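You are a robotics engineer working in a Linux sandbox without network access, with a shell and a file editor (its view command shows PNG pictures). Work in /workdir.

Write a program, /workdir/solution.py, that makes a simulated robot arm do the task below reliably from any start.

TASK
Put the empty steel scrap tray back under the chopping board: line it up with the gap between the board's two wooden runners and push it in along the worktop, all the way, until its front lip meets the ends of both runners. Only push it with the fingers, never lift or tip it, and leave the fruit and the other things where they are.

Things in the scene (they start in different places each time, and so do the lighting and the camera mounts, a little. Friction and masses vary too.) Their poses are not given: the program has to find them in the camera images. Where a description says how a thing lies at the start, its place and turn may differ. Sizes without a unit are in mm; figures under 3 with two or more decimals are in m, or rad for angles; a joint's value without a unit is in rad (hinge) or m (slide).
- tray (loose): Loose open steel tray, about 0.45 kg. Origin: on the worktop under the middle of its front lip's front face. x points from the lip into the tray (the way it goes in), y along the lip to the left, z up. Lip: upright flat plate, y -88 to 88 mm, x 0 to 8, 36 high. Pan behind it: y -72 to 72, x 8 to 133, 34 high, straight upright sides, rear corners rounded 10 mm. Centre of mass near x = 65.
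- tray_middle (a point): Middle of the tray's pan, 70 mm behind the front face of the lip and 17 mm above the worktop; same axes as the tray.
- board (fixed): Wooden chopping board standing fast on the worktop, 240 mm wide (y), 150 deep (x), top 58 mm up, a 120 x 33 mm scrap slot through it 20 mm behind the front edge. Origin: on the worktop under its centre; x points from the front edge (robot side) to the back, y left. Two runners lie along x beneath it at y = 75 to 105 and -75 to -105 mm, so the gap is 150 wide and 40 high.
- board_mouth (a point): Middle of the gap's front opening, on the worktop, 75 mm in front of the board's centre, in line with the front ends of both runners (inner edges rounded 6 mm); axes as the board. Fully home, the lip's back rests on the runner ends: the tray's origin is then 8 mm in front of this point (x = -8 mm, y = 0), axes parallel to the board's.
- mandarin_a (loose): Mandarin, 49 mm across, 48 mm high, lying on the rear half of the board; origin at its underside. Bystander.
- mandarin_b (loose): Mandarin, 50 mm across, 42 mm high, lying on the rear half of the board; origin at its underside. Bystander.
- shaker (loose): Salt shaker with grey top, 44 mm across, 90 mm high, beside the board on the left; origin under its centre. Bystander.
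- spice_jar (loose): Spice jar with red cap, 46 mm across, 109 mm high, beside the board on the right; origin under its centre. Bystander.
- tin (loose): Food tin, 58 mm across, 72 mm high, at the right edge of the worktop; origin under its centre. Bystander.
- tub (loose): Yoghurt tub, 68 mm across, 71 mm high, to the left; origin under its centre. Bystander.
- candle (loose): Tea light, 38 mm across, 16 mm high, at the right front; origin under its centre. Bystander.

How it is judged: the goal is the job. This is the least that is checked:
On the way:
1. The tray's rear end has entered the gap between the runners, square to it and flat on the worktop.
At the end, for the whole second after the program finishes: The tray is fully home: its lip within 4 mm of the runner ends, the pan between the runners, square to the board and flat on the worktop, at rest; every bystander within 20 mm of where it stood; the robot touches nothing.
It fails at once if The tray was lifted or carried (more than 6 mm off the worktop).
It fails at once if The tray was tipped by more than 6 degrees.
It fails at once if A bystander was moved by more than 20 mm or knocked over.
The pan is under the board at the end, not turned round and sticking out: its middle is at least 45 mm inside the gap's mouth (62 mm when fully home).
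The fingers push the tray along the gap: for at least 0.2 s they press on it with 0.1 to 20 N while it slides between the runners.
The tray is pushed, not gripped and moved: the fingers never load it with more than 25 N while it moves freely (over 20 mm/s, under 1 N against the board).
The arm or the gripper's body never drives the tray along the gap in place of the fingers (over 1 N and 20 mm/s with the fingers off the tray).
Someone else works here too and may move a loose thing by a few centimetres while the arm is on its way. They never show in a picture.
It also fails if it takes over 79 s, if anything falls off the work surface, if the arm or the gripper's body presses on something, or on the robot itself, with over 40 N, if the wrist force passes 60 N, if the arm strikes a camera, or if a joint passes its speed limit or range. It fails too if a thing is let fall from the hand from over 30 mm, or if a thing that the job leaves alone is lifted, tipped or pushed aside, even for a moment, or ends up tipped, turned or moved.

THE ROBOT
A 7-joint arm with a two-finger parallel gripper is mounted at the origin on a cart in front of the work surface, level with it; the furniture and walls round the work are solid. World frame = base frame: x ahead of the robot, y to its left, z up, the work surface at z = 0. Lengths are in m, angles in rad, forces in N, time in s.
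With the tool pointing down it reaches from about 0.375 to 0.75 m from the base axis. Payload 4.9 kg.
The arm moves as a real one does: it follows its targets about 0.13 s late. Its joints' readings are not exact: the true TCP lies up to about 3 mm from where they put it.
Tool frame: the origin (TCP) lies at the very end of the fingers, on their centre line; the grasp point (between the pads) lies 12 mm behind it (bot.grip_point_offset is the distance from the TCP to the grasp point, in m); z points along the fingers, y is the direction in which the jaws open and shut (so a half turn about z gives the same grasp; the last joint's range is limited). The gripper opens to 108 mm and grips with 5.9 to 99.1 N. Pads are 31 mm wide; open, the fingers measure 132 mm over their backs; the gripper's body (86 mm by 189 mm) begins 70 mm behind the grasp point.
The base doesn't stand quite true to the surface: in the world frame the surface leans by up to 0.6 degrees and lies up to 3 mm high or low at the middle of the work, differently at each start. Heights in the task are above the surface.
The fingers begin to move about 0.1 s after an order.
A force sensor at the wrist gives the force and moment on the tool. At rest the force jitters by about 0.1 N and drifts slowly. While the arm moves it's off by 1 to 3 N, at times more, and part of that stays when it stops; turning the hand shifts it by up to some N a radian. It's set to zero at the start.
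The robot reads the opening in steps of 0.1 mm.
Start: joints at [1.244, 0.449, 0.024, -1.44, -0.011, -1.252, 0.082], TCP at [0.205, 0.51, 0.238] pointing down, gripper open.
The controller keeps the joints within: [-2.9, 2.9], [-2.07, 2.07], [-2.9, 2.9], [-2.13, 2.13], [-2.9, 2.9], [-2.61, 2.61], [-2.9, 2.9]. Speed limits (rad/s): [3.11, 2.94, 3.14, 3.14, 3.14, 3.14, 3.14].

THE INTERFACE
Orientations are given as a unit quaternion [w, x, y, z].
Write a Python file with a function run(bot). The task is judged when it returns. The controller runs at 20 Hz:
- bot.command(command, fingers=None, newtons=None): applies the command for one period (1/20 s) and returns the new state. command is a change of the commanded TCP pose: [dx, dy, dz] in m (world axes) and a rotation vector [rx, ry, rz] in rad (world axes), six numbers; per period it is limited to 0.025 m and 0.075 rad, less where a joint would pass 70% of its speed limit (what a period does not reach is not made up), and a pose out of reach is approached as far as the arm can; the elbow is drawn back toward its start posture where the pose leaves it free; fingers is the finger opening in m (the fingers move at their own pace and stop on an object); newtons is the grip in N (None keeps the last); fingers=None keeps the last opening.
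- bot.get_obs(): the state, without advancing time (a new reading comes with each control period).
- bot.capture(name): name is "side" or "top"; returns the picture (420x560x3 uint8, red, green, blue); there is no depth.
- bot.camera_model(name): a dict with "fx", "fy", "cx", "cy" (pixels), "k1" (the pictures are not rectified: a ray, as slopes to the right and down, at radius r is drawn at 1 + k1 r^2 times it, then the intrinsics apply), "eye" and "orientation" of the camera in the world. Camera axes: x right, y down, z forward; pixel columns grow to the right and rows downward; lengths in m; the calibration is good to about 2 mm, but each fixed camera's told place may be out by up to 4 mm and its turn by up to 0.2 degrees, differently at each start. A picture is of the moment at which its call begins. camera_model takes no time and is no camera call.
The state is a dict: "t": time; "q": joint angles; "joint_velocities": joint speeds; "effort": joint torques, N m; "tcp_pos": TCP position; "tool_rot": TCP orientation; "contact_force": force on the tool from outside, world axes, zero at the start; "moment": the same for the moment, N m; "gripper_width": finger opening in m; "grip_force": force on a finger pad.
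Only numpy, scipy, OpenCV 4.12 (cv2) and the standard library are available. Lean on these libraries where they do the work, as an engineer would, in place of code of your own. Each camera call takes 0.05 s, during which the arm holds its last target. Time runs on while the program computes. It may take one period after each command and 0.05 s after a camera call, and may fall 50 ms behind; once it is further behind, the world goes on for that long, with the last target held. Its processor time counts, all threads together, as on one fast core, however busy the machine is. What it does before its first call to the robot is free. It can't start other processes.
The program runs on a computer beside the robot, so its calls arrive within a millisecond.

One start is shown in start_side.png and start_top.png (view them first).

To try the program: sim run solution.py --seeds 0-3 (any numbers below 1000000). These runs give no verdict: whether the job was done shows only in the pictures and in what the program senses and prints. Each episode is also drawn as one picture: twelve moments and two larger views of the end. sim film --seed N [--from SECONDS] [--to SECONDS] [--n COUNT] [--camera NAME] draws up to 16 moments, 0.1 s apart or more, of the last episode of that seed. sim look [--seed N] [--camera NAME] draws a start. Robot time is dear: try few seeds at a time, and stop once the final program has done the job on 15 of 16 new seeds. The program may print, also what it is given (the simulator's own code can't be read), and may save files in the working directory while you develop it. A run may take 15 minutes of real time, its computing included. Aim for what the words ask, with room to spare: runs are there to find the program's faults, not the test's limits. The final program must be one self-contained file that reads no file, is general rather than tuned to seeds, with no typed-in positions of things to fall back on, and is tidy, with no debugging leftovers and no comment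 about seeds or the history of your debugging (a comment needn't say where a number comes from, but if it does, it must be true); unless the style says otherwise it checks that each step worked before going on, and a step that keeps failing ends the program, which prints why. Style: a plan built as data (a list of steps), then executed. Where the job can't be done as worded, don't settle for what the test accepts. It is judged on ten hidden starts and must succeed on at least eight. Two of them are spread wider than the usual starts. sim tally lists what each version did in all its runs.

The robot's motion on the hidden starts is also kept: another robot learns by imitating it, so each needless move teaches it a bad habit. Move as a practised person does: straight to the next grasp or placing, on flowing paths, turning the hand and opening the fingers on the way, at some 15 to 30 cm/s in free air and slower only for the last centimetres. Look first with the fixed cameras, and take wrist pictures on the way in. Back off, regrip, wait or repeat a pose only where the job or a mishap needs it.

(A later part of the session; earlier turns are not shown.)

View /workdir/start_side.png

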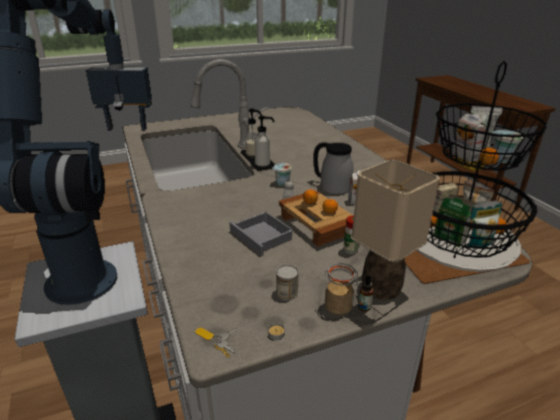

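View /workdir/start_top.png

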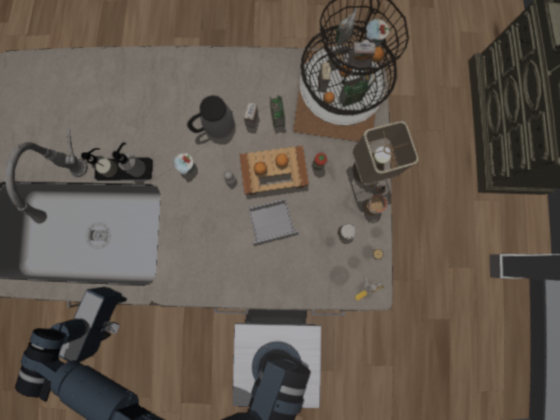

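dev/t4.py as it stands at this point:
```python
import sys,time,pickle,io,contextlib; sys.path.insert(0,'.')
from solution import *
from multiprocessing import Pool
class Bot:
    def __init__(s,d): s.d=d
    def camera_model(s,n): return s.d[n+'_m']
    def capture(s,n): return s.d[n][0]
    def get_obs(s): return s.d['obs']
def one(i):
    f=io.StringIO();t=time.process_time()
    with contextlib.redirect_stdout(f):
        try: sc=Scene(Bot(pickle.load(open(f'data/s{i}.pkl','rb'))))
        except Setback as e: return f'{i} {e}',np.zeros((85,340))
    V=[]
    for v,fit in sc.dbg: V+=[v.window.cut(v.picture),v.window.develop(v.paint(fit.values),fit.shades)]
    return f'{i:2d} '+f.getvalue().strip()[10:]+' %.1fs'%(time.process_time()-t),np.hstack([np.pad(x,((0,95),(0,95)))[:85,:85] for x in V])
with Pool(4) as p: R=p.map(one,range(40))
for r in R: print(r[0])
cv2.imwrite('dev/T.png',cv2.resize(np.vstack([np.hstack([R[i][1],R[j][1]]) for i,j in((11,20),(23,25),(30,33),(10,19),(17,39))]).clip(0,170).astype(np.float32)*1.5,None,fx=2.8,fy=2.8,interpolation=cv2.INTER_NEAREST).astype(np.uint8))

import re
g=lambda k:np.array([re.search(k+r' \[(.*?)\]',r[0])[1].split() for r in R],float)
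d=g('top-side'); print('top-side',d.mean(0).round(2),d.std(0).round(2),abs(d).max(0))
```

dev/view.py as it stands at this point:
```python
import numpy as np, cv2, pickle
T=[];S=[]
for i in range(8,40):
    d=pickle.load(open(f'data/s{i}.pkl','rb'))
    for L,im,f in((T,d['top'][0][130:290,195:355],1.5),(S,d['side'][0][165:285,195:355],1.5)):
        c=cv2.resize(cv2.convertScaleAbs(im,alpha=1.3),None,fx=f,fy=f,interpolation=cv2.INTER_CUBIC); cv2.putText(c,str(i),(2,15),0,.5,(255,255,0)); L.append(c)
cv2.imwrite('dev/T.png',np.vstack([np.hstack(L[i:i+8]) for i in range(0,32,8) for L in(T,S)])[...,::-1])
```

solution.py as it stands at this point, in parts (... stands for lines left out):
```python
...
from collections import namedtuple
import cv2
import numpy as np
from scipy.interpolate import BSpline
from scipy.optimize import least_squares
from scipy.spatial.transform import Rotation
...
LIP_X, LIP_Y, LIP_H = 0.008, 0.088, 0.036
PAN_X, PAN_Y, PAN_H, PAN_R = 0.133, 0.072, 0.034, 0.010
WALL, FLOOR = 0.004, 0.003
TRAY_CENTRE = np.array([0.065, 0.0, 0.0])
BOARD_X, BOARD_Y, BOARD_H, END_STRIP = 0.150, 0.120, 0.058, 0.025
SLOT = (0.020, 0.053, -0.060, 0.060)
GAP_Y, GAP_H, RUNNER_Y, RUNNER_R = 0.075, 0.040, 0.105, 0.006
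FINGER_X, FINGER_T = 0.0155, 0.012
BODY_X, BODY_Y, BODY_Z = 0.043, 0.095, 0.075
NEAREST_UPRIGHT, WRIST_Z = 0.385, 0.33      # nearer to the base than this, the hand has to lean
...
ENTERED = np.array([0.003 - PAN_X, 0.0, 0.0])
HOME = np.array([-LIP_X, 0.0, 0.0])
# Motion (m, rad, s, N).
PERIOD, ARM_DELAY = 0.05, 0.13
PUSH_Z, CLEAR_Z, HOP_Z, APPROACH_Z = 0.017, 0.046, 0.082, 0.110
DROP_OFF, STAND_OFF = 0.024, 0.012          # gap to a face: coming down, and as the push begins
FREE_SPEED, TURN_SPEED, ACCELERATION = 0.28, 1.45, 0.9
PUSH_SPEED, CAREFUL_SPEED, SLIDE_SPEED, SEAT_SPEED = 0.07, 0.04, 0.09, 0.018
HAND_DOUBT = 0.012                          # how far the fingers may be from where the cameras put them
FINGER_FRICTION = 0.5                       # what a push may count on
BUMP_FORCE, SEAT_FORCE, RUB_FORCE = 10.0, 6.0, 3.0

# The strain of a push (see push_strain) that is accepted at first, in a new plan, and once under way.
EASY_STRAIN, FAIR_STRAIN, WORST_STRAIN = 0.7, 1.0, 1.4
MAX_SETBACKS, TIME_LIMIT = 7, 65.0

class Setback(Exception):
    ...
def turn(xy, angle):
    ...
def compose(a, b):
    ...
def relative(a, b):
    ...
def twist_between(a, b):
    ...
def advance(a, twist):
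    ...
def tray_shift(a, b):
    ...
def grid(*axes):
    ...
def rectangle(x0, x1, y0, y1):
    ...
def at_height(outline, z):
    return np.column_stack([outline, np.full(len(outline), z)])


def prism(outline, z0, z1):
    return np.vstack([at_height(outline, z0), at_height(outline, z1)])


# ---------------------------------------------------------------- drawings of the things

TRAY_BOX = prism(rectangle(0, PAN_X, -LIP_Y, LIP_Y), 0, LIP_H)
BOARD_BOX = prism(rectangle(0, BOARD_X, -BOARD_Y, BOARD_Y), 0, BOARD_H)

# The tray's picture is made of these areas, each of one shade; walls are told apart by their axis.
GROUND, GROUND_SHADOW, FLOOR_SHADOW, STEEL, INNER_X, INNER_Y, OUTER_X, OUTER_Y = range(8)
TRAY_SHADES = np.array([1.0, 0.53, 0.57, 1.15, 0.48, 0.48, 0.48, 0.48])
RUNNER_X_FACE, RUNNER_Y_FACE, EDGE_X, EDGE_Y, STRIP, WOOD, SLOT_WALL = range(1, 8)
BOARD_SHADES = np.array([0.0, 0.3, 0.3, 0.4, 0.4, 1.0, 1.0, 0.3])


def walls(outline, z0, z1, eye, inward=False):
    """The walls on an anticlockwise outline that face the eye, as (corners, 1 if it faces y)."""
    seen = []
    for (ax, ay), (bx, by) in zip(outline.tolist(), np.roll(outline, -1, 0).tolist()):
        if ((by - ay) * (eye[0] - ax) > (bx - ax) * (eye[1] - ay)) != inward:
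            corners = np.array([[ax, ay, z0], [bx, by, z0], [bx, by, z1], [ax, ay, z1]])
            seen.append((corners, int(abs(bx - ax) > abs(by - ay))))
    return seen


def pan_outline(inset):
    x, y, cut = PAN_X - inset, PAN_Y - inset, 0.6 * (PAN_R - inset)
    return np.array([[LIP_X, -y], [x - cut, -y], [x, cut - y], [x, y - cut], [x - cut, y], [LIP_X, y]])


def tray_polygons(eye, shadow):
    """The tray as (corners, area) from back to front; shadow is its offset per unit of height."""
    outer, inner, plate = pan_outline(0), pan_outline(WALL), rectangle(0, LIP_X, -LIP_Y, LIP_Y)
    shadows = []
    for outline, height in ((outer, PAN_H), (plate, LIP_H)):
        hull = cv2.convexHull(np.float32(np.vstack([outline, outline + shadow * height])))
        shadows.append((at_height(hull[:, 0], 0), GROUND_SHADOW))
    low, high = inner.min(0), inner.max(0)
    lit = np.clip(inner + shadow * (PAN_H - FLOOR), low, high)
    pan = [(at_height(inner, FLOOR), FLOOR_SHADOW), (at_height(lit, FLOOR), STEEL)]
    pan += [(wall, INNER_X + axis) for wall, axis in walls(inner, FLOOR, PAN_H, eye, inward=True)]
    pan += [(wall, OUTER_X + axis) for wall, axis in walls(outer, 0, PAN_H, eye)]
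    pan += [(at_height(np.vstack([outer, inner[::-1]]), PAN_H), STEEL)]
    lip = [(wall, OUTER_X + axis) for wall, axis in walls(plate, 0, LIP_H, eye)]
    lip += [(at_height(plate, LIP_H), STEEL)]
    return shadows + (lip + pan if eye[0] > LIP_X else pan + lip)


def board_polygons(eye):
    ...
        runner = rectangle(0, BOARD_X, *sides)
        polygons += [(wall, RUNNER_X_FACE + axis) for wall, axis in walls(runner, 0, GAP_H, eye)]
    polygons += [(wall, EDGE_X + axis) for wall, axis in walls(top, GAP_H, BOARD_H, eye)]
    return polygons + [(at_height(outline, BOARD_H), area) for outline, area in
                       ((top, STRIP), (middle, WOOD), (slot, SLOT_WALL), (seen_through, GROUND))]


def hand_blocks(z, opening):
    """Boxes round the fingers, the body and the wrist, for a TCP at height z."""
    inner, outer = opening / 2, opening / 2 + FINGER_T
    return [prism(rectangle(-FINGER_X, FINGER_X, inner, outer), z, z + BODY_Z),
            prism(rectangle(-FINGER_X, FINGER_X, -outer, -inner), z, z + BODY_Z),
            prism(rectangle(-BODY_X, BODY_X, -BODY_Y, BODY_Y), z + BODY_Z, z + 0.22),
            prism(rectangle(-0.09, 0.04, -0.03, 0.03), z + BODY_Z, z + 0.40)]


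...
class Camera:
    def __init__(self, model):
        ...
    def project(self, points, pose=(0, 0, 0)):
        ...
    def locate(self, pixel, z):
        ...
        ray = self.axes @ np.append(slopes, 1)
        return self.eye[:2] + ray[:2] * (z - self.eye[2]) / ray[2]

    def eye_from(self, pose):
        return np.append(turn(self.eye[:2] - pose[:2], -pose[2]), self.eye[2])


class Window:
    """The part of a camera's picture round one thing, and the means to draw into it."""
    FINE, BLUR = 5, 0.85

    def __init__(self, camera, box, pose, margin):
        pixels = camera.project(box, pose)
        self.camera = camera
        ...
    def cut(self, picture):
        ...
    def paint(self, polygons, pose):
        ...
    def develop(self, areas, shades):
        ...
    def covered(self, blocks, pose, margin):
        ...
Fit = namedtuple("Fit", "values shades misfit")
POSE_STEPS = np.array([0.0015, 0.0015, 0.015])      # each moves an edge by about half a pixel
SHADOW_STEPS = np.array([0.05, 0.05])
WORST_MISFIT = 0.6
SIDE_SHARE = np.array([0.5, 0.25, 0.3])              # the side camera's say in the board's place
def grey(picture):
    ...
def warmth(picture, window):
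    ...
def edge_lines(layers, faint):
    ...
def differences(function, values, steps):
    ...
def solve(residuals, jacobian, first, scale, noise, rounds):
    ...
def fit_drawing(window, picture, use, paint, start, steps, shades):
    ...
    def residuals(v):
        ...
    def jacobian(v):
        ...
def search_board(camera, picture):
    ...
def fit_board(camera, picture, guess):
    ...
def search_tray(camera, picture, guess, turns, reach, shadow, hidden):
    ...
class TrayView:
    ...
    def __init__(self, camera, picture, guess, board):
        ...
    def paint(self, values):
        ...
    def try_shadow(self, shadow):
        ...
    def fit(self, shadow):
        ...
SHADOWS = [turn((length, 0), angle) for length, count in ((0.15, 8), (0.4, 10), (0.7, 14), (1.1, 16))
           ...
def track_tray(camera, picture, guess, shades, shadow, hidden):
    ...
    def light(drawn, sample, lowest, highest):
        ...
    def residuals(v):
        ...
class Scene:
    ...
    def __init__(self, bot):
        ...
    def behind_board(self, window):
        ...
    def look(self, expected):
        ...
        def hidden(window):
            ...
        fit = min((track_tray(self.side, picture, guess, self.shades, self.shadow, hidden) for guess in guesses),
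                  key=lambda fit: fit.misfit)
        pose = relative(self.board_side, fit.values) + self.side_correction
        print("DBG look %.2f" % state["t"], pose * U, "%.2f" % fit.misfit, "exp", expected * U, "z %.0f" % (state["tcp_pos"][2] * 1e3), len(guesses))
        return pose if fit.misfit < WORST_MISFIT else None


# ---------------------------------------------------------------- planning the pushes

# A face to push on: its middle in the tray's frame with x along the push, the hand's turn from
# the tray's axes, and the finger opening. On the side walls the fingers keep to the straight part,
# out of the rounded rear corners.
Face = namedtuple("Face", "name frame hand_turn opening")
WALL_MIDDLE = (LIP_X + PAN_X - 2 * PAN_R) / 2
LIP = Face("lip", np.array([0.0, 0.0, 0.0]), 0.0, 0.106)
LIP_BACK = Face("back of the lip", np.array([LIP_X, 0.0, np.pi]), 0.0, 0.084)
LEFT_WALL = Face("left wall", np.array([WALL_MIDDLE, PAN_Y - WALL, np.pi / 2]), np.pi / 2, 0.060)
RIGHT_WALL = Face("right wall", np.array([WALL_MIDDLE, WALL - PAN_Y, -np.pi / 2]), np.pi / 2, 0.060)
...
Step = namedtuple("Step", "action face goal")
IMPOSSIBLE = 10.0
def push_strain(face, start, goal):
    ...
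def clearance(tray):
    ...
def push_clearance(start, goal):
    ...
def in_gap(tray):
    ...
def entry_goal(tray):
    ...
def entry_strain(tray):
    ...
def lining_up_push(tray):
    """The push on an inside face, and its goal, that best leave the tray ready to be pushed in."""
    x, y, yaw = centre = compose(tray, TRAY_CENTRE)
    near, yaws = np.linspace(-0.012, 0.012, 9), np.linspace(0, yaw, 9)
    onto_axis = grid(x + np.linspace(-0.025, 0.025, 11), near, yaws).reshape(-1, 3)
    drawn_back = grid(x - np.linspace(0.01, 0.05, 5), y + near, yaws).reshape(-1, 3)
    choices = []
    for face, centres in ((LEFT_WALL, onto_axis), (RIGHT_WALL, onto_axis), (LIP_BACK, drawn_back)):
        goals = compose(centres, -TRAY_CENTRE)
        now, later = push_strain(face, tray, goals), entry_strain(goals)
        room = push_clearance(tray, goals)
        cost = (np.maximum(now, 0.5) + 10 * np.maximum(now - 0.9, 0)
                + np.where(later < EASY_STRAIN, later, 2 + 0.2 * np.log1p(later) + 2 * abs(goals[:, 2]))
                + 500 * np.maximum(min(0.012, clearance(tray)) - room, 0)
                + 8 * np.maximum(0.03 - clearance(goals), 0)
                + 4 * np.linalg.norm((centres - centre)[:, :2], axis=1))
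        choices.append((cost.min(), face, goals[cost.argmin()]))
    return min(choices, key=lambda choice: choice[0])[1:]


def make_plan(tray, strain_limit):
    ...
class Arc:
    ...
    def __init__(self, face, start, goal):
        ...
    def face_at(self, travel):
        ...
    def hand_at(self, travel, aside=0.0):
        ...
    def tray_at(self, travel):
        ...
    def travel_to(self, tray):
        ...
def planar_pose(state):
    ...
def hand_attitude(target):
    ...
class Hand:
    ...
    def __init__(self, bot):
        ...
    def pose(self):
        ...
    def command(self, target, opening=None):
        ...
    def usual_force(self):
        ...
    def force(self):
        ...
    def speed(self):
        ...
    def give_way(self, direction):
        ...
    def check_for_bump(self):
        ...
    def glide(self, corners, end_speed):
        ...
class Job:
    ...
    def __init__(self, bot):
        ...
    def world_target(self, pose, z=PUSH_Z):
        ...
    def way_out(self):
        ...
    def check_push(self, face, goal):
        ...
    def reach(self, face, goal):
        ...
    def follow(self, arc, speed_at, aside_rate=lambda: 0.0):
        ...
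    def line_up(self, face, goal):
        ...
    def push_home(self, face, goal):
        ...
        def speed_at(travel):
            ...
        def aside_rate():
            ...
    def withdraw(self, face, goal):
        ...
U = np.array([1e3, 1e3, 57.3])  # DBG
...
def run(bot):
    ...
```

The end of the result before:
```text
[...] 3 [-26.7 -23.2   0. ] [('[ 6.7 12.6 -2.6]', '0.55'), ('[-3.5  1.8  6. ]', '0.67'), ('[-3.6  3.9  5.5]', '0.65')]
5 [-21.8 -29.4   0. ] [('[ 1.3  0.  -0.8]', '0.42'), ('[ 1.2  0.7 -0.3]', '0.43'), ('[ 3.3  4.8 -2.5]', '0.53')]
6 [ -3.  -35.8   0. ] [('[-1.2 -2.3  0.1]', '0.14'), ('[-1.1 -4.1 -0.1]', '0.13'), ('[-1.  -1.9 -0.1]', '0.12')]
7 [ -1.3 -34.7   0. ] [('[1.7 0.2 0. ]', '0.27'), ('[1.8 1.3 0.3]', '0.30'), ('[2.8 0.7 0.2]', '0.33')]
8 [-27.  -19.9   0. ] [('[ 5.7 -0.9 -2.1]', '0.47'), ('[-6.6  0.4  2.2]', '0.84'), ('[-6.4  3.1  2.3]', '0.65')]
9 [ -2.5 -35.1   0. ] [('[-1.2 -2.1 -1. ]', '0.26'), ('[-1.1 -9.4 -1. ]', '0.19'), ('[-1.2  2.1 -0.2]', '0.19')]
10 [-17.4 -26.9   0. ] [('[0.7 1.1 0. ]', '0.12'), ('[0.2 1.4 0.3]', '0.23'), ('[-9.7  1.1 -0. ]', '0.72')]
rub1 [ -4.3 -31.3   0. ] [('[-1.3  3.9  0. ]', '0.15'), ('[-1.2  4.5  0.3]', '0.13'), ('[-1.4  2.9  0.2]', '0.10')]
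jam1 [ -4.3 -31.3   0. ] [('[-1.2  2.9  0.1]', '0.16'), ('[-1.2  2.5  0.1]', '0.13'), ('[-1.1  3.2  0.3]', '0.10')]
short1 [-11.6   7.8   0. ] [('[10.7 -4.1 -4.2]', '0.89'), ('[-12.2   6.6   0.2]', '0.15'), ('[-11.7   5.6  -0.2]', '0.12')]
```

```bash
cd /workdir; cat > dev/t11.py <<'E'
import sys,pickle,io,contextlib; sys.path.insert(0,'.')
from solution import *
from multiprocessing import Pool
class Bot:
    def __init__(s,d): s.d=d
    def camera_model(s,n): return s.d[n+'_m']
    def capture(s,n): return s.d[n][0]
def one(i):
    d=pickle.load(open(f'data/s{i}.pkl','rb'))
    with contextlib.redirect_stdout(io.StringIO()): sc=Scene(Bot(d))
    v,fit=sc.dbg[1]; rgb=np.float32(v.window.cut(d['top'][0]))
    lr=np.log(rgb[...,0]/rgb[...,2]); lr-=np.median(lr[~v.use])
    pickle.dump((sc.board,sc.board_side,sc.tray-sc.side_correction,sc.dbg),open(f'data/sc{i}.pkl','wb'))
    return np.pad(np.clip(128+lr*900,0,255),((0,80),(0,80)))[:72,:76]
with Pool(4) as p: R=p.map(one,range(40))
cv2.imwrite('dev/T.png',cv2.resize(np.vstack([np.hstack(R[i:i+8]) for i in range(0,40,8)]).astype(np.uint8),None,fx=3,fy=3,interpolation=cv2.INTER_NEAREST))
E
OPENBLAS_NUM_THREADS=1 python3 dev/t11.py
```

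View /workdir/dev/T.png

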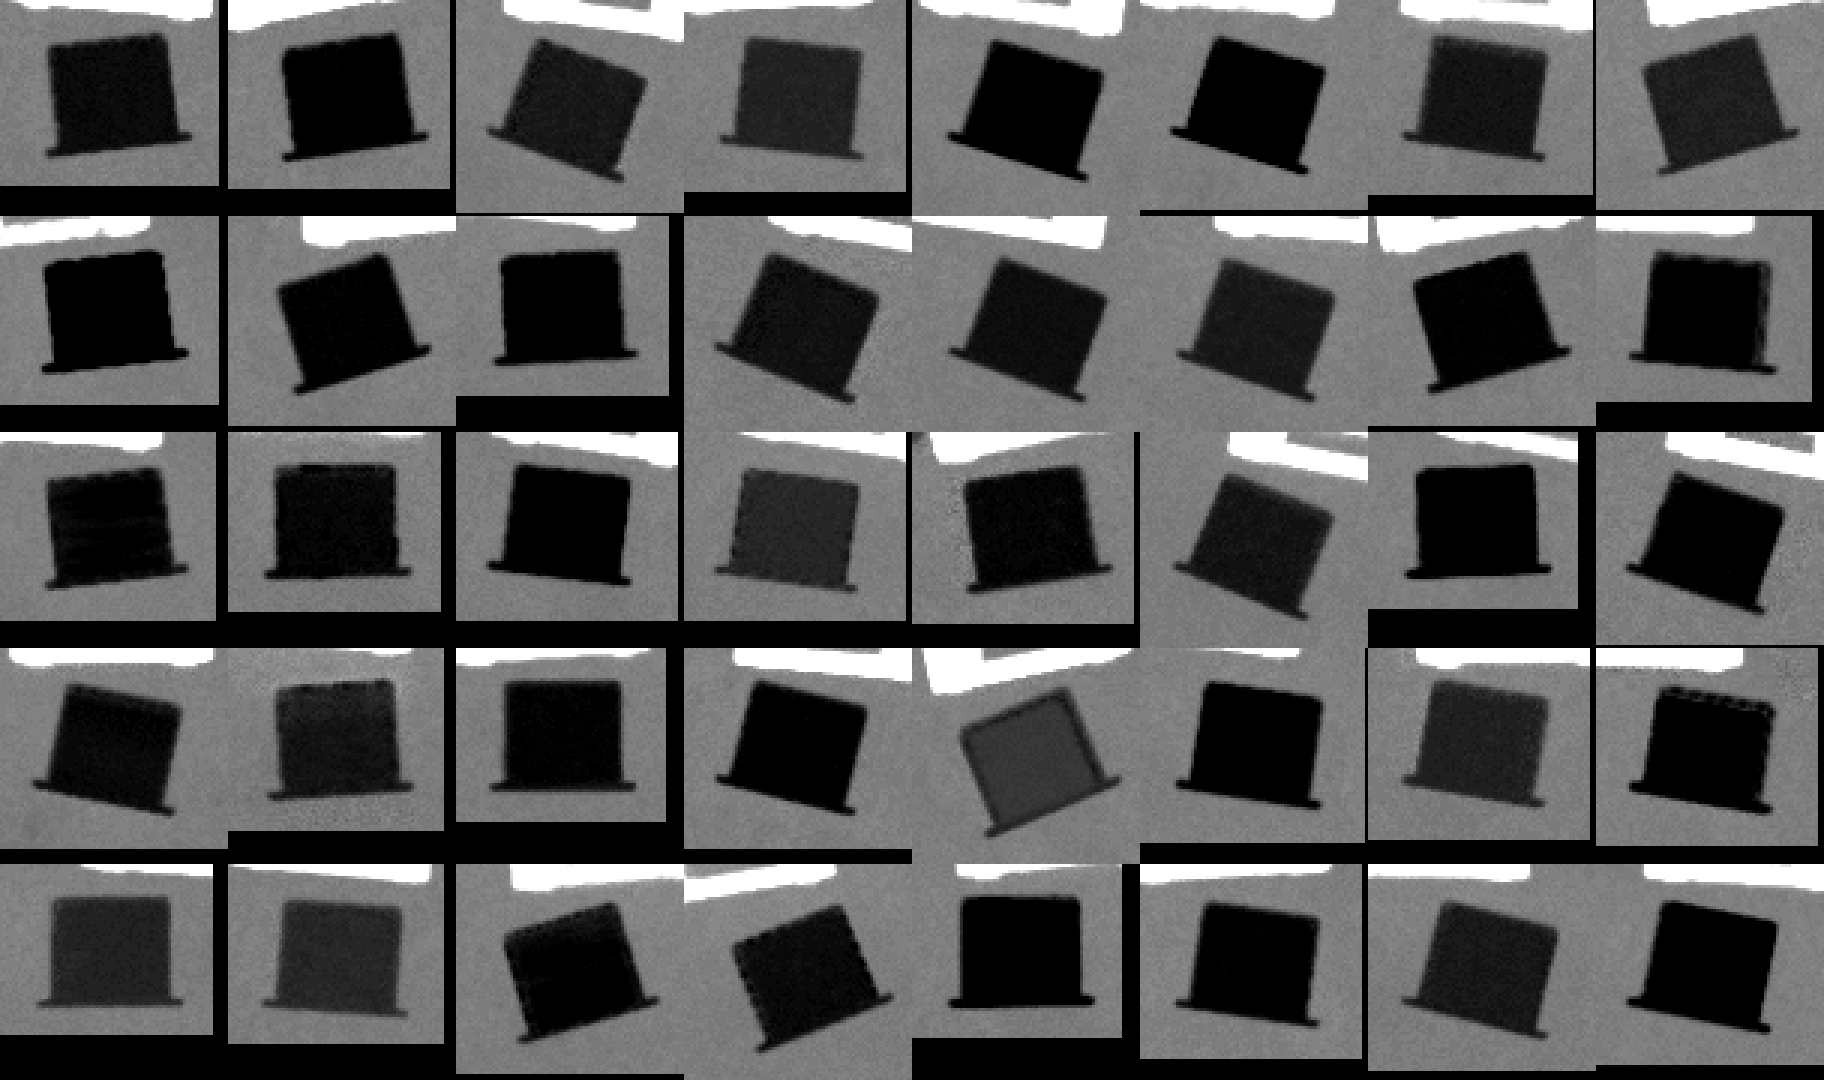

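```bash
cd /workdir; cat > dev/t12.py <<'E'
import sys,pickle; sys.path.insert(0,'.')
from solution import *
def tile(p,cam,pose):
    u,v=np.int32(cam.project(np.array([[.065,0,.017]]),pose)[0]); rgb=np.float32(p[v-30:v+30,u-40:u+40])
    lr=np.log((rgb[...,0]+.5)/(rgb[...,2]+.5)); lr-=np.median(lr[-8:,:40]); return np.clip(150+lr*700,0,255)
R=[]
for i in range(40):
    d=pickle.load(open(f'data/s{i}.pkl','rb')); B,Bs,t,_=pickle.load(open(f'data/sc{i}.pkl','rb'))
    R.append(tile(d['side'][0],Camera(d['side_m']),compose(Bs,t)))
for i in (3,7,10):
    m,log,pics=pickle.load(open(f'data/run{i}.pkl','rb')); B,Bs,t,_=pickle.load(open(f'data/sc{i}.pkl','rb'))
    for n,o,p in pics[3:10]: R.append(tile(p,Camera(m['side']),compose(Bs,t)))
    R.append(tile(pics[-3][2],Camera(m['side']),compose(Bs,(-.07,0,0))))
cv2.imwrite('dev/T.png',cv2.resize(np.vstack([np.hstack(R[i:i+8]) for i in range(0,64,8)]).astype(np.uint8),None,fx=3,fy=3,interpolation=cv2.INTER_NEAREST))
E
python3 dev/t12.py
```

View /workdir/dev/T.png

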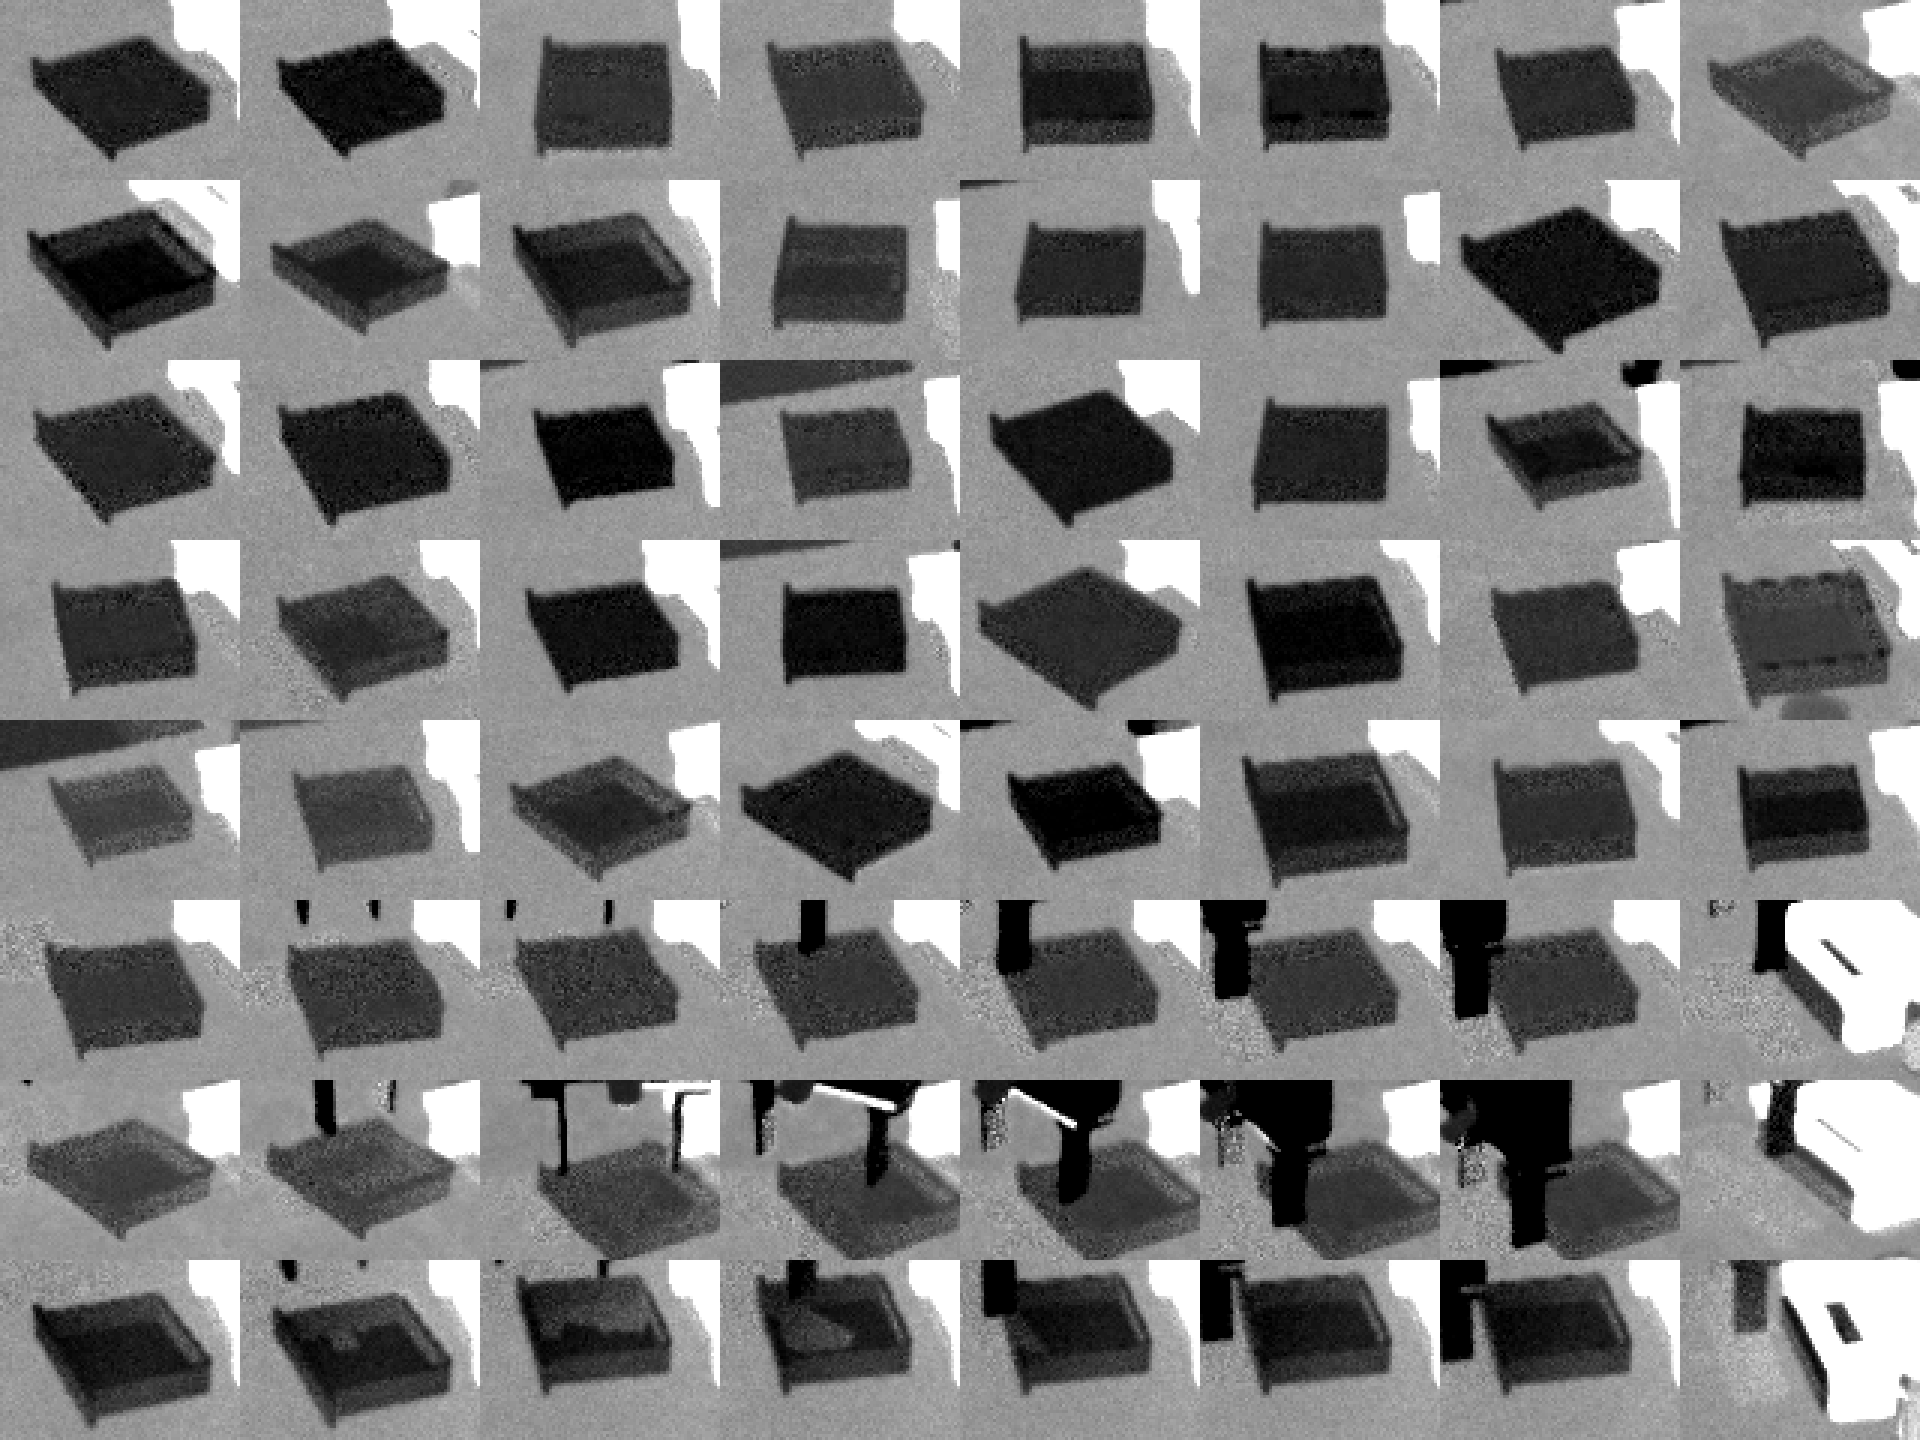

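```bash
cd /workdir; cp solution.py dev/v3.py; python3 - <<'E'
s=open('solution.py').read()
a=s.index('# ---------------------------------------------------------------- drawings'); b=s.index('def walls(')
s=s[:a]+'''# ---------------------------------------------------------------- drawings of the things

TRAY_BOX = prism(rectangle(0, PAN_X, -LIP_Y, LIP_Y), 0, LIP_H)
BOARD_BOX = prism(rectangle(0, BOARD_X, -BOARD_Y, BOARD_Y), 0, BOARD_H)

# A drawing is a list of (corners, area) from back to front. Each area has one tint: how much
# redder it is than the worktop (area 0). The tints given here are only where the fits start.
STEEL_LEVEL, STEEL_UPRIGHT = 1, 2
TRAY_TINTS = np.array([0.0, -0.12, -0.12])
RUNNER, EDGE, END, MIDDLE = 1, 2, 3, 4
BOARD_TINTS = np.array([0.0, 1.2, 0.8, 0.8, 0.5])


'''+s[b:]
a=s.index('def walls('); b=s.index('def pan_outline')
s=s[:a]+'''def walls(outline, z0, z1, eye, area, inward=False):
    """The walls on an anticlockwise outline that face the eye."""
    return [(np.array([[ax, ay, z0], [bx, by, z0], [bx, by, z1], [ax, ay, z1]]), area)
            for (ax, ay), (bx, by) in zip(outline, np.roll(outline, -1, 0))
            if ((by - ay) * (eye[0] - ax) > (bx - ax) * (eye[1] - ay)) != inward]


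'''+s[b:]
a=s.index('def tray_polygons'); b=s.index('def hand_blocks')
s=s[:a]+'''def draw_tray(eye):
    outer, inner, plate = pan_outline(0), pan_outline(WALL), rectangle(0, LIP_X, -LIP_Y, LIP_Y)
    pan = [(at_height(inner, FLOOR), STEEL_LEVEL),
           *walls(inner, FLOOR, PAN_H, eye, STEEL_UPRIGHT, inward=True),
           *walls(outer, 0, PAN_H, eye, STEEL_UPRIGHT),
           (at_height(np.vstack([outer, inner[::-1]]), PAN_H), STEEL_LEVEL)]
    lip = [*walls(plate, 0, LIP_H, eye, STEEL_UPRIGHT), (at_height(plate, LIP_H), STEEL_LEVEL)]
    return lip + pan if eye[0] > LIP_X else pan + lip


def draw_board(eye):
    top, slot = rectangle(0, BOARD_X, -BOARD_Y, BOARD_Y), rectangle(*SLOT)
    middle = rectangle(0, BOARD_X, END_STRIP - BOARD_Y, BOARD_Y - END_STRIP)
    parallax = (eye[:2] - slot.mean(0)) * (BOARD_H - GAP_H) / (eye[2] - GAP_H)
    seen_through = np.clip(slot + parallax, slot.min(0), slot.max(0))
    return [*walls(rectangle(0, BOARD_X, GAP_Y, RUNNER_Y), 0, GAP_H, eye, RUNNER),
            *walls(rectangle(0, BOARD_X, -RUNNER_Y, -GAP_Y), 0, GAP_H, eye, RUNNER),
            *walls(top, GAP_H, BOARD_H, eye, EDGE),
            *[(at_height(outline, BOARD_H), area)
              for outline, area in ((top, END), (middle, MIDDLE), (slot, EDGE), (seen_through, 0))]]


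'''+s[b:]
a=s.index('class Window'); b=s.index('# ---------------------------------------------------------------- planning')
s=s[:a]+'''def blur(picture):
    """The cameras' own blur."""
    return cv2.GaussianBlur(picture, (5, 5), BLUR)
BLUR=0.8; RL=12

def grown(mask, pixels):
    return cv2.dilate(np.uint8(mask), cv2.getStructuringElement(cv2.MORPH_ELLIPSE, (2 * pixels + 1,) * 2)) > 0


class Window:
    """The part of a camera's picture round one thing, and the means to draw into it."""
    FINE = 5

    def __init__(self, camera, box, pose, margin):
        pixels = camera.project(box, pose)
        self.camera = camera
        self.corner = np.maximum(np.floor(pixels.min(0) - margin), 0).astype(int)
        self.size = np.minimum(np.ceil(pixels.max(0) + margin), (560, 420)).astype(int) - self.corner

    def cut(self, picture):
        (u, v), (width, height) = self.corner, self.size
        return picture[v:v + height, u:u + width]

    def render(self, drawing, pose, tints):
        """The mean tint within each pixel."""
        canvas = np.zeros(self.size[::-1] * self.FINE, np.float32)
        pixels = self.camera.project(np.vstack([corners for corners, _ in drawing]), pose)
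        pixels = np.int32(np.round(((pixels - self.corner + 0.5) * self.FINE - 0.5) * 16))
        for corners, area in drawing:
            cv2.fillPoly(canvas, [pixels[:len(corners)]], float(tints[area]), shift=4)
            pixels = pixels[len(corners):]
        return cv2.resize(canvas, self.size, interpolation=cv2.INTER_AREA)

    def covered(self, blocks, pose, margin):
        """The pixels that convex blocks cover, with a margin."""
        mask = np.zeros(self.size[::-1], np.uint8)
        for block in blocks:
            hull = cv2.convexHull(np.int32(np.round(self.camera.project(block, pose) - self.corner)))
            cv2.fillConvexPoly(mask, hull, 1)
        return grown(mask, margin)


Fit = namedtuple("Fit", "pose tints misfit")
POSE_STEPS = np.array([0.0015, 0.0015, 0.015])      # each moves an edge by about half a pixel
FAINTEST_STEEL, WORST_MISFIT = -0.03, 0.6
SIDE_SHARE = np.array([0.5, 0.25, 0.3])             # the side camera's say in x, y and yaw


class Photo:
    """A picture, read for its ratio of red to blue: shadows leave that as it is, while against
    the worktop the wood is redder and the steel is bluer."""

    def __init__(self, camera, picture):
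        self.camera = camera
        self.red, self.blue = np.float32(picture[..., 0]), np.float32(picture[..., 2]) + 0.1
        self.ratio = self.red / self.blue
        self.worktop = None         # the ratio there
        self.obstacles = []         # (blocks, pose, margin) of what may hide the tray

    def sample_worktop(self, board):
        """Take the worktop's ratio from the stretch in front of the board, most of which is bare."""
        window = Window(self.camera, prism(rectangle(-0.25, -0.02, -0.25, 0.25), 0, 0), board, 0)
        self.worktop = float(np.median(window.cut(self.ratio)))

    def tint(self, window):
        return window.cut(self.ratio) / self.worktop - 1

    def shows_tray(self, window):
        """The pixels in which nothing would hide the tray or colour it."""
        hidden = [window.covered(*obstacle) for obstacle in self.obstacles]
        return ~np.any([grown(blur(self.tint(window)) > 0.15, 1), *hidden], axis=0)

    def fit(self, window, use, draw, guess, tints, stiffness=0.0):
        """Adjust a pose and the tints until the drawing matches the picture's used pixels."""
        blue = window.cut(self.blue)
        seen = (blue * self.tint(window))[use]
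        if len(seen) < 50:
            return Fit(guess, tints, np.inf)
        # Bright spots weigh more in a blurred pixel's colour, so the brightness is unblurred first.
        sharp = blue.copy()
        for _ in range(RL):
            sharp *= blur(blue / blur(sharp))
        drawing, level = draw(self.camera.eye_from(guess)), np.median(blue)
        noise = NZ * level * abs(tints).max()
        ties = np.diag(np.r_[np.multiply(stiffness, noise) * np.ones(3), np.full(len(tints), level)])
        first = np.r_[np.zeros(3), tints]

        def drawn(shift, tints):
            return blur(sharp * window.render(drawing, guess + shift * POSE_STEPS, tints))[use]

        def residuals(v):
            return np.r_[drawn(v[:3], v[3:]) - seen, ties @ (v - first)]

        def jacobian(v):
            columns = [(drawn(v[:3] + d, v[3:]) - drawn(v[:3] - d, v[3:])) / 2 for d in np.eye(3)]
            return np.vstack([np.column_stack(columns + [drawn(v[:3], unit) for unit in np.eye(len(tints))]), ties])

        result = least_squares(residuals, first, jacobian, loss=LOSS, f_scale=noise, max_nfev=10, ftol=1e-3,
                               x_scale=np.r_[np.full(3, 2.0), np.full(len(tints), abs(tints).max())])
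        return Fit(guess + result.x[:3] * POSE_STEPS, result.x[3:], 2 * result.cost / noise ** 2 / len(seen))

    def search_board(self):
        """A rough pose of the board, from its slotted outline in a plan view of all within reach."""
        cell, half = 0.004, 38
        spots = grid(np.arange(0.30, 1.00, cell), np.arange(-0.48, 0.48, cell))
        pixels = self.camera.project(at_height(spots.reshape(-1, 2), BOARD_H)).reshape(spots.shape)
        plan_view = cv2.remap(self.ratio, np.float32(pixels), None, cv2.INTER_LINEAR)
        wood = np.float32(plan_view > 1.12 * np.median(plan_view))
        offsets = grid(*[np.arange(-half, half + 1) * cell] * 2)
        matches = []
        for yaw in np.radians(np.arange(-44, 45, 4)):
            x, y = np.moveaxis(turn(offsets, -yaw), -1, 0)
            outside = np.maximum(abs(x) - BOARD_X / 2, abs(y) - BOARD_Y)
            template = np.select([outside < 0, outside < 0.02], [1, -1.5])
            template[(SLOT[0] < x + BOARD_X / 2) & (x + BOARD_X / 2 < SLOT[1]) & (abs(y) < SLOT[3])] = -1
            _, score, _, (j, i) = cv2.minMaxLoc(cv2.matchTemplate(wood, np.float32(template), cv2.TM_CCORR))
            matches.append((score / (template > 0).sum(), *spots[i + half, j + half], yaw))
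        score, *centre = max(matches)
        if score < 0.5:
            raise Setback("the board is not to be seen")
        return compose(centre, (-BOARD_X / 2, 0, 0))

    def fit_board(self, guess):
        self.sample_worktop(guess)
        fit = Fit(guess, BOARD_TINTS, np.inf)
        for _ in range(2):
            window = Window(self.camera, BOARD_BOX, fit.pose, 5)
            fit = self.fit(window, window.covered([BOARD_BOX], fit.pose, 3), draw_board, fit.pose, fit.tints)
        return fit.pose

    def search_tray(self, guess, turns, reach, tints):
        """The best match of the tray's outline within `reach` pixels and the given turns (degrees)."""
        centre = compose(guess, TRAY_CENTRE)
        region = Window(self.camera, TRAY_BOX, guess, np.add(reach, 8))
        steel = np.clip(2 * self.tint(region) / float(tints[1:].max()) - 1, -1, 1) * self.shows_tray(region)
        matches = []
        for angle in np.radians(turns):
            pose = compose(centre + (0, 0, angle), -TRAY_CENTRE)
            window = Window(self.camera, TRAY_BOX, pose, 3)
            inside = window.render(draw_tray(self.camera.eye_from(pose)), pose, (0, 1, 1))
            template = 2 * inside - grown(inside > 0.5, 3)
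            _, score, _, place = cv2.minMaxLoc(cv2.matchTemplate(steel, template, cv2.TM_CCORR))
            matches.append((score / abs(template).sum(), *(region.corner + place - window.corner), angle))
        _, du, dv, angle = max(matches)
        pixel = self.camera.project(np.array([[0, 0, PAN_H / 2]]), centre) + (du, dv)
        return compose((*self.camera.locate(pixel, PAN_H / 2), centre[2] + angle), -TRAY_CENTRE)

    def fit_tray(self, guess, tints, stiffness=0.0):
        """The fit is given an infinite misfit if what it has settled on is not steel."""
        window = Window(self.camera, TRAY_BOX, guess, 6)
        use = window.covered([TRAY_BOX], guess, 4) & self.shows_tray(window)
        fit = self.fit(window, use, draw_tray, guess, tints, stiffness)
        return fit if fit.tints[1:].mean() < FAINTEST_STEEL else fit._replace(misfit=np.inf)

NZ=0.25; LOSS="cauchy"
class Scene:
    """Where the board stands (world) and where the tray lies (board's frame)."""

    def __init__(self, bot):
        self.bot = bot
        top, side = (Photo(Camera(bot.camera_model(name)), bot.capture(name)) for name in ("top", "side"))
        board_top = top.fit_board(top.search_board())
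        self.board_side = side.fit_board(board_top)
        self.board = board_top + SIDE_SHARE * (self.board_side - board_top)
        top.obstacles, side.obstacles = [([BOARD_BOX], board_top, 1)], [([BOARD_BOX], self.board_side, 1)]

        guess = compose(board_top, (-PAN_X - 0.06, 0, 0))
        for turns, reach in ((range(-60, 61, 6), (42, 22)), (range(-4, 5, 2), 2)):
            guess = top.search_tray(guess, turns, reach, TRAY_TINTS)
        from_top = top.fit_tray(guess, TRAY_TINTS)
        by_top = relative(board_top, from_top.pose)
        from_side = side.fit_tray(compose(self.board_side, by_top), TRAY_TINTS)
        by_side = relative(self.board_side, from_side.pose)
        c = lambda p: compose(p, TRAY_CENTRE) * U  # DBG
        print("DBG board", self.board * U, (self.board_side - board_top) * U, "top", c(by_top), "top-side", c(by_top) - c(by_side), from_top.tints * 100, from_side.tints * 100, "%.2f %.2f" % (from_top.misfit, from_side.misfit))
        if max(from_top.misfit, from_side.misfit) > WORST_MISFIT:
            raise Setback("the tray is not to be seen in front of the board")

        # A camera's mounting error drops out of what it says of the tray relative to the board.
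        self.tray = by_top + SIDE_SHARE * (by_side - by_top)
        self.side_correction = self.tray - by_side
        self.side, self.worktop, self.tints = side.camera, side.worktop, from_side.tints

    def look(self, expected):
        """The tray's pose, sought within some centimetres of the expected one; None if not made out."""
        state = self.bot.get_obs()
        photo = Photo(self.side, self.bot.capture("side"))
        photo.worktop = self.worktop
        photo.obstacles = [([BOARD_BOX], self.board_side, 1),
                           (hand_blocks(state["tcp_pos"][2], state["gripper_width"]),
                            planar_pose(state) + self.board_side - self.board, 3)]
        guess = compose(self.board_side, expected - self.side_correction)
        if in_gap(expected):
            # Little but the lip shows, and the runners hold the tray on their axis.
            fits = [photo.fit_tray(compose(guess, (short, 0, 0)), self.tints, stiffness=(0, 1, 1))
                    for short in (0, -0.008)]
        else:
            found = photo.search_tray(guess, range(-24, 25, 6), (18, 11), self.tints)
            fits = [photo.fit_tray(pose, self.tints)
                    for pose in ([guess, found] if tray_shift(found, guess) > 0.008 else [guess])]
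        fit = min(fits, key=lambda fit: fit.misfit)
        pose = relative(self.board_side, fit.pose) + self.side_correction
        print("DBG look %.2f" % state["t"], pose * U, "%.2f" % fit.misfit, "exp", expected * U, "z %.0f" % (state["tcp_pos"][2] * 1e3), len(fits))
        return pose if fit.misfit < WORST_MISFIT else None


'''+s[b:]
s=s.replace("now, later = push_strain(face, tray, goals), entry_strain(goals)","""now = push_strain(face, tray, goals)
        later = np.max([entry_strain(goals + miss * face.miss) for miss in (-1, 1)], axis=0)""")
s=s.replace("goals + miss * face.miss) for miss in (-1, 1)]","goals + miss * along) for miss in (-PUSH_DOUBT, PUSH_DOUBT)]").replace("        now = push_strain(face, tray, goals)\n","        now, along = push_strain(face, tray, goals), np.append(turn((1, 0), face.frame[2]), 0)\n")
s=s.replace("np.where(later < EASY_STRAIN,","np.where(later < FAIR_STRAIN,").replace("                + 8 * np.maximum(0.03 - clearance(goals), 0)\n","")
s=s.replace("FINGER_FRICTION = 0.5 ","PUSH_DOUBT = 0.006                          # how far short or long a lining-up push is likely to end\nFINGER_FRICTION = 0.5 ")
open('solution.py','w').write(s)
E
cat > dev/t4.py <<'E'
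import sys,time,pickle,io,contextlib,re; sys.path.insert(0,'.')
import solution as S
from solution import *
from multiprocessing import Pool
for a in sys.argv[2:]: exec('S.'+a)
class Bot:
    def __init__(s,d): s.d=d
    def camera_model(s,n): return s.d[n+'_m']
    def capture(s,n): return s.d[n][0]
def one(i):
    f=io.StringIO();t=time.process_time()
    with contextlib.redirect_stdout(f):
        try: sc=Scene(Bot(pickle.load(open(f'data/s{i}.pkl','rb'))))
        except Setback as e: print(e)
    return f'{i:2d} '+f.getvalue().strip()[10:]+' %.1fs'%(time.process_time()-t)
with Pool(4) as p: R=p.map(one,range(40))
if sys.argv[1]=='v':
    for r in R: print(r)
d=np.array([re.search(r'top-side \[(.*?)\]',r)[1].split() for r in R],float); print(sys.argv[2:],'top-side',d.mean(0).round(2).tolist(),d.std(0).round(2).tolist(),abs(d).max(0))
E
export OPENBLAS_NUM_THREADS=1; python3 dev/t4.py v; for a in RL=0 BLUR=0.65 NZ=0.12 NZ=0.5 'LOSS="soft_l1"'; do python3 dev/t4.py q $a; done
```

```text
 0 [696.5  37.4  -4.4] [-5.9  0.9 -0.3] top [-103.3  -12.3   11.2] top-side [-1.8 -1.4 -0.2] [ -0.  -11.8 -11.6] [ -0.  -15.8 -15.5] 0.04 0.09 0.3s
 1 [618.5 172.9  10.3] [  5.9 -15.8   0.4] top [-107.9  -15.2   -2.5] top-side [-0.  -8.6  1.9] [  0.  -13.5 -13.7] [  0.  -18.  -17.1] 0.04 0.12 0.3s
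 2 [643.2 -33.3  -9.7] [-1.7  5.7 -0.3] top [-103.6   22.   -12.6] top-side [ 0.1 -0.3 -0.8] [ -0.  -10.7 -10.3] [  0.  -13.5 -13.7] 0.03 0.07 0.3s
 3 [651.5  10.8   1.7] [-2.7 -7.8 -0.6] top [-112.6  -22.3   -9.6] top-side [-1.7 -0.9 -0.3] [-0.  -9.5 -8.8] [  0.  -13.2 -11.2] 0.03 0.11 0.3s
 4 [683.7  30.9  -9.8] [ 3.1 -2.  -0.3] top [-101.8  -30.    -9.5] top-side [-0.4 -3.1 -0.6] [  0.  -15.6  -8.8] [ -0.  -16.8 -12.9] 0.09 0.10 0.3s
 5 [688.3  93.9  -5.2] [2.5 3.4 0.1] top [-113.   -33.5  -13.1] top-side [ 2.3 -3.2 -0.6] [ -0.  -21.8  -2.2] [  0.  -16.5 -15.7] 0.17 0.12 0.3s
 6 [635.5 126.6  -2.7] [ 5.5  5.2 -0.1] top [-95.7  16.4  -5. ] top-side [-0.1 -5.2  0.9] [  0.  -11.1  -7.3] [ -0.  -14.4 -14.2] 0.03 0.08 0.4s
 7 [662.  -23.    8.7] [-2.6  2.4 -0.3] top [-104.3   63.3    6.9] top-side [ 0.6 -1.2 -0.5] [ -0.  -10.2 -10.2] [ -0.  -12.5  -9.3] 0.03 0.08 0.3s
 8 [659.3  22.6   4.5] [  1.4 -12.5   0.4] top [-93.  -63.    0.3] top-side [-1.8 -7.1  0.9] [ -0.  -26.6 -12.3] [  0.  -19.3 -14.6] 0.18 0.13 0.3s
 9 [662.5  46.1   6.2] [-11.2  -4.8   0.2] top [-100.6   79.5   12.2] top-side [-1.6 -5.7  0.1] [ -0.  -13.2 -12.5] [ -0.  -16.4 -11.6] 0.03 0.09 0.3s
10 [613.6  18.3  -8.2] [-0.8  3.4 -0. ] top [-104.9  -47.4    9.7] top-side [ 0.1 -4.9 -0. ] [  0.  -14.9 -13. ] [ -0.  -16.9 -12.9] 0.04 0.16 0.3s
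11 [609.9   5.4 -10.7] [7.8 0.5 0.4] top [-112.1   56.   -10.5] top-side [ 1.7 -2.5  0.5] [ -0.  -11.3 -11.7] [ -0.  -13.9 -12.6] 0.03 0.10 0.3s
12 [558.3 209.7  -7.3] [-7.2 -5.4  0.6] top [-107.8  -54.6  -11.2] top-side [-0.6 -3.4 -0.3] [ -0.  -11.4  -9.8] [  0.  -14.5 -13.5] 0.03 0.10 0.3s
13 [685.5   9.5  -6.1] [-8.5 -1.5 -1.5] top [-115.    55.3  -14.1] top-side [-3.8 -1.4 -1.8] [  0.  -10.6  -9. ] [  0.  -14.8 -14.1] 0.03 0.08 0.3s
14 [614.2 -50.2   8.2] [-3.5 -9.6 -0.8] top [-101.5   14.4    6.3] top-side [-3.2 -0.6 -1.2] [  0.  -13.1 -14. ] [ -0.  -17.6 -17.2] 0.04 0.14 0.4s
15 [636.3 -18.8  -1.9] [ -5.5 -12.4  -0.3] top [-95.8 -70.3  -4.4] top-side [-4.  -3.7  1. ] [  0.  -14.   -5.3] [  0.  -15.2 -14.6] 0.05 0.12 0.3s
16 [677.9  43.3  -3.4] [ 3.3  0.9 -0. ] top [-102.8  -64.8   10.3] top-side [ 0.3 -3.9  0.5] [  0.  -13.2 -10.1] [ -0.  -15.1 -14. ] 0.08 0.10 0.3s
17 [608.3 -25.2  -3.2] [-0.8 -8.6 -0.2] top [-109.9  -14.8    3.2] top-side [ 0.  -2.9 -0.2] [  0.  -12.4 -12.2] [  0.  -16.7 -16.1] 0.08 0.12 0.3s
18 [645.9 142.6  -9.6] [1.8 8.  0.1] top [-93.7  13.9   2.2] top-side [ 2.  -0.4  0.3] [ -0.  -14.6 -13.3] [ -0.  -18.7 -18.3] 0.04 0.09 0.3s
19 [582.4 197.  -10.1] [-1.8 -4.6 -0.2] top [-107.8   37.4    1.1] top-side [ 0.4 -2.3  0.2] [-0.  -9.3 -9.2] [ -0.  -13.2 -13.2] 0.04 0.11 0.3s
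20 [618.5  -6.8  11.6] [1.2 2.1 1.4] top [-104.2   28.3   -3.5] top-side [-1.  -0.7  1.2] [  0.  -12.9 -13.5] [  0.  -17.2 -17.3] 0.05 0.11 0.3s
21 [570.6   2.4  -9.4] [-12.2 -14.3  -0.2] top [-104.3   65.2  -11.2] top-side [-3.9 -7.5 -0.7] [ -0.  -10.9 -10.2] [ -0.  -15.2 -14.5] 0.03 0.12 0.3s
22 [614.1 108.4 -11. ] [-2.4 -2.2  0.1] top [-96.3  50.5  14.2] top-side [-0.5 -4.   0.3] [ -0.  -19.  -12.4] [  0.  -17.4 -12.8] 0.06 0.13 0.3s
23 [604.9 100.4  -9. ] [-3.7  4.3  0.5] top [-102.5   47.1   -7.9] top-side [-1.  -3.7  0.1] [ -0.  -13.7 -13.4] [ -0.  -18.1 -16.7] 0.05 0.16 0.3s
24 [661.7  40.6   0. ] [  1.4 -15.9   0.2] top [-104.    -2.9  -11.6] top-side [ 0.5 -3.7  0.5] [ -0.  -12.2  -8.5] [ -0.  -14.3 -13.6] 0.03 0.09 0.3s
25 [616.2  89.9  -3. ] [ 4.7  5.6 -0.7] top [-115.2  -39.5    7.8] top-side [-1.3 -3.7 -0.1] [  0.  -10.8  -9.4] [ -0.  -14.5 -12.3] 0.08 0.14 0.3s
26 [587.9 124.7   3.7] [ -2.6 -13.9   0.4] top [-96.3  -7.6  -3.6] top-side [-3.5 -4.9  0.9] [  0.  -12.7  -8.8] [  0.  -17.3 -16.3] 0.04 0.13 0.3s
27 [568.4 151.9  -3.9] [ 1.4  6.2 -0.4] top [-96.7  37.5  -8.8] top-side [ 0.4 -1.4  0.2] [  0.  -13.5 -12.9] [ -0.  -17.9 -17.9] 0.04 0.08 0.3s
28 [602.8 -34.2  11. ] [ 0.1 -4.9  0.4] top [-102.9   21.5   10.2] top-side [-0.3 -3.6  0.3] [  0.   -7.8 -14. ] [  0.  -14.3 -14.1] 0.06 0.08 0.3s
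29 [620.3  66.8  -5.2] [ 4.8 -2.4 -0. ] top [-111.   -80.4   -3.4] top-side [ 1.3 -4.2 -0.5] [ -0.  -15.3 -16. ] [ -0.  -19.3 -17.1] 0.03 0.13 0.3s
30 [657.7  36.1   2.4] [ 4.1 -2.  -0. ] top [-98.7  46.7 -11.5] top-side [-0.7 -4.1  0. ] [ 0.  -9.8 -8.7] [ -0.  -13.6 -13.8] 0.04 0.11 0.3s
31 [630.3 -27.   -0.8] [-9.4 -8.8  0.3] top [-102.1  -84.5   -8.9] top-side [-0.  -2.8  1.2] [  0.  -18.5  -2.4] [  0.  -12.1 -11.3] 0.10 0.23 0.3s
32 [567.  174.6  -4.1] [ 0.7 -1.2 -0. ] top [-100.8   81.4    4.5] top-side [ 0.  -2.3 -0. ] [ 0.  -9.8 -6.9] [  0.  -11.6  -8.7] 0.03 0.08 0.3s
33 [595.3 178.2  -5.7] [ -5.4 -11.6  -0.3] top [-102.2  -20.3    1. ] top-side [-2.  -7.5  0.6] [ 0.  -8.9 -7.6] [ -0.  -11.9 -10.3] 0.03 0.11 0.3s
34 [621.3  43.3   3.3] [ 0.9 -6.1 -0.2] top [-105.5   58.3   11.7] top-side [-2.  -6.1  0.4] [ -0.  -13.7  -6.5] [  0.  -15.1 -10.7] 0.14 0.12 0.4s
35 [612.4 112.5  10.3] [-0.7 -6.8  0.2] top [-114.2  -66.4   11.5] top-side [-1.1 -3.4  0.4] [ -0.  -12.1 -12.2] [  0.  -17.1 -15.7] 0.05 0.12 0.3s
36 [648.6 114.6   5.3] [ 5.5  2.5 -1.2] top [-97.8  56.7  -4.8] top-side [ 1.1 -1.9 -0.8] [  0.  -15.  -15.3] [ -0.  -20.  -17.3] 0.06 0.12 0.3s
37 [621.7 -47.5   4.7] [-3.1 -7.3  0.6] top [-109.   -22.7  -12.4] top-side [-1.  -5.2  0.7] [ -0.  -13.4 -11.2] [ -0.  -17.1 -12.7] 0.04 0.12 0.3s
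38 [619.8  78.6  -0.8] [ 5.4 -1.7 -0.1] top [-108.5  -74.6  -13.4] top-side [ 0.9 -1.9 -0.1] [  0.  -10.6  -9.8] [  0.  -14.1 -12.4] 0.03 0.08 0.3s
39 [576.4 114.9  -4.4] [1.3 0.8 0.1] top [-103.4   39.1   -7.8] top-side [ 0.1 -1.6 -0. ] [ -0.  -17.4 -12.6] [  0.  -18.  -14.2] 0.04 0.10 0.3s
[] top-side [-0.64, -3.42, 0.11] [1.55, 2.05, 0.7] [4.  8.6 1.9]
['RL=0'] top-side [-0.76, -3.7, 0.07] [1.67, 2.22, 0.69] [4.7 9.5 1.9]
['BLUR=0.65'] top-side [-0.55, -3.33, 0.05] [1.65, 1.67, 0.62] [4.7 7.1 1.7]
['NZ=0.12'] top-side [-0.16, -3.58, 0.17] [1.59, 1.81, 0.56] [5.  7.6 1.9]
['NZ=0.5'] top-side [-0.74, -2.98, 0.03] [1.59, 2.53, 0.76] [4.8 9.3 2.6]
['LOSS="soft_l1"'] top-side [-0.67, -2.95, 0.14] [1.47, 2.4, 0.71] [3.8 9.6 2. ]
```

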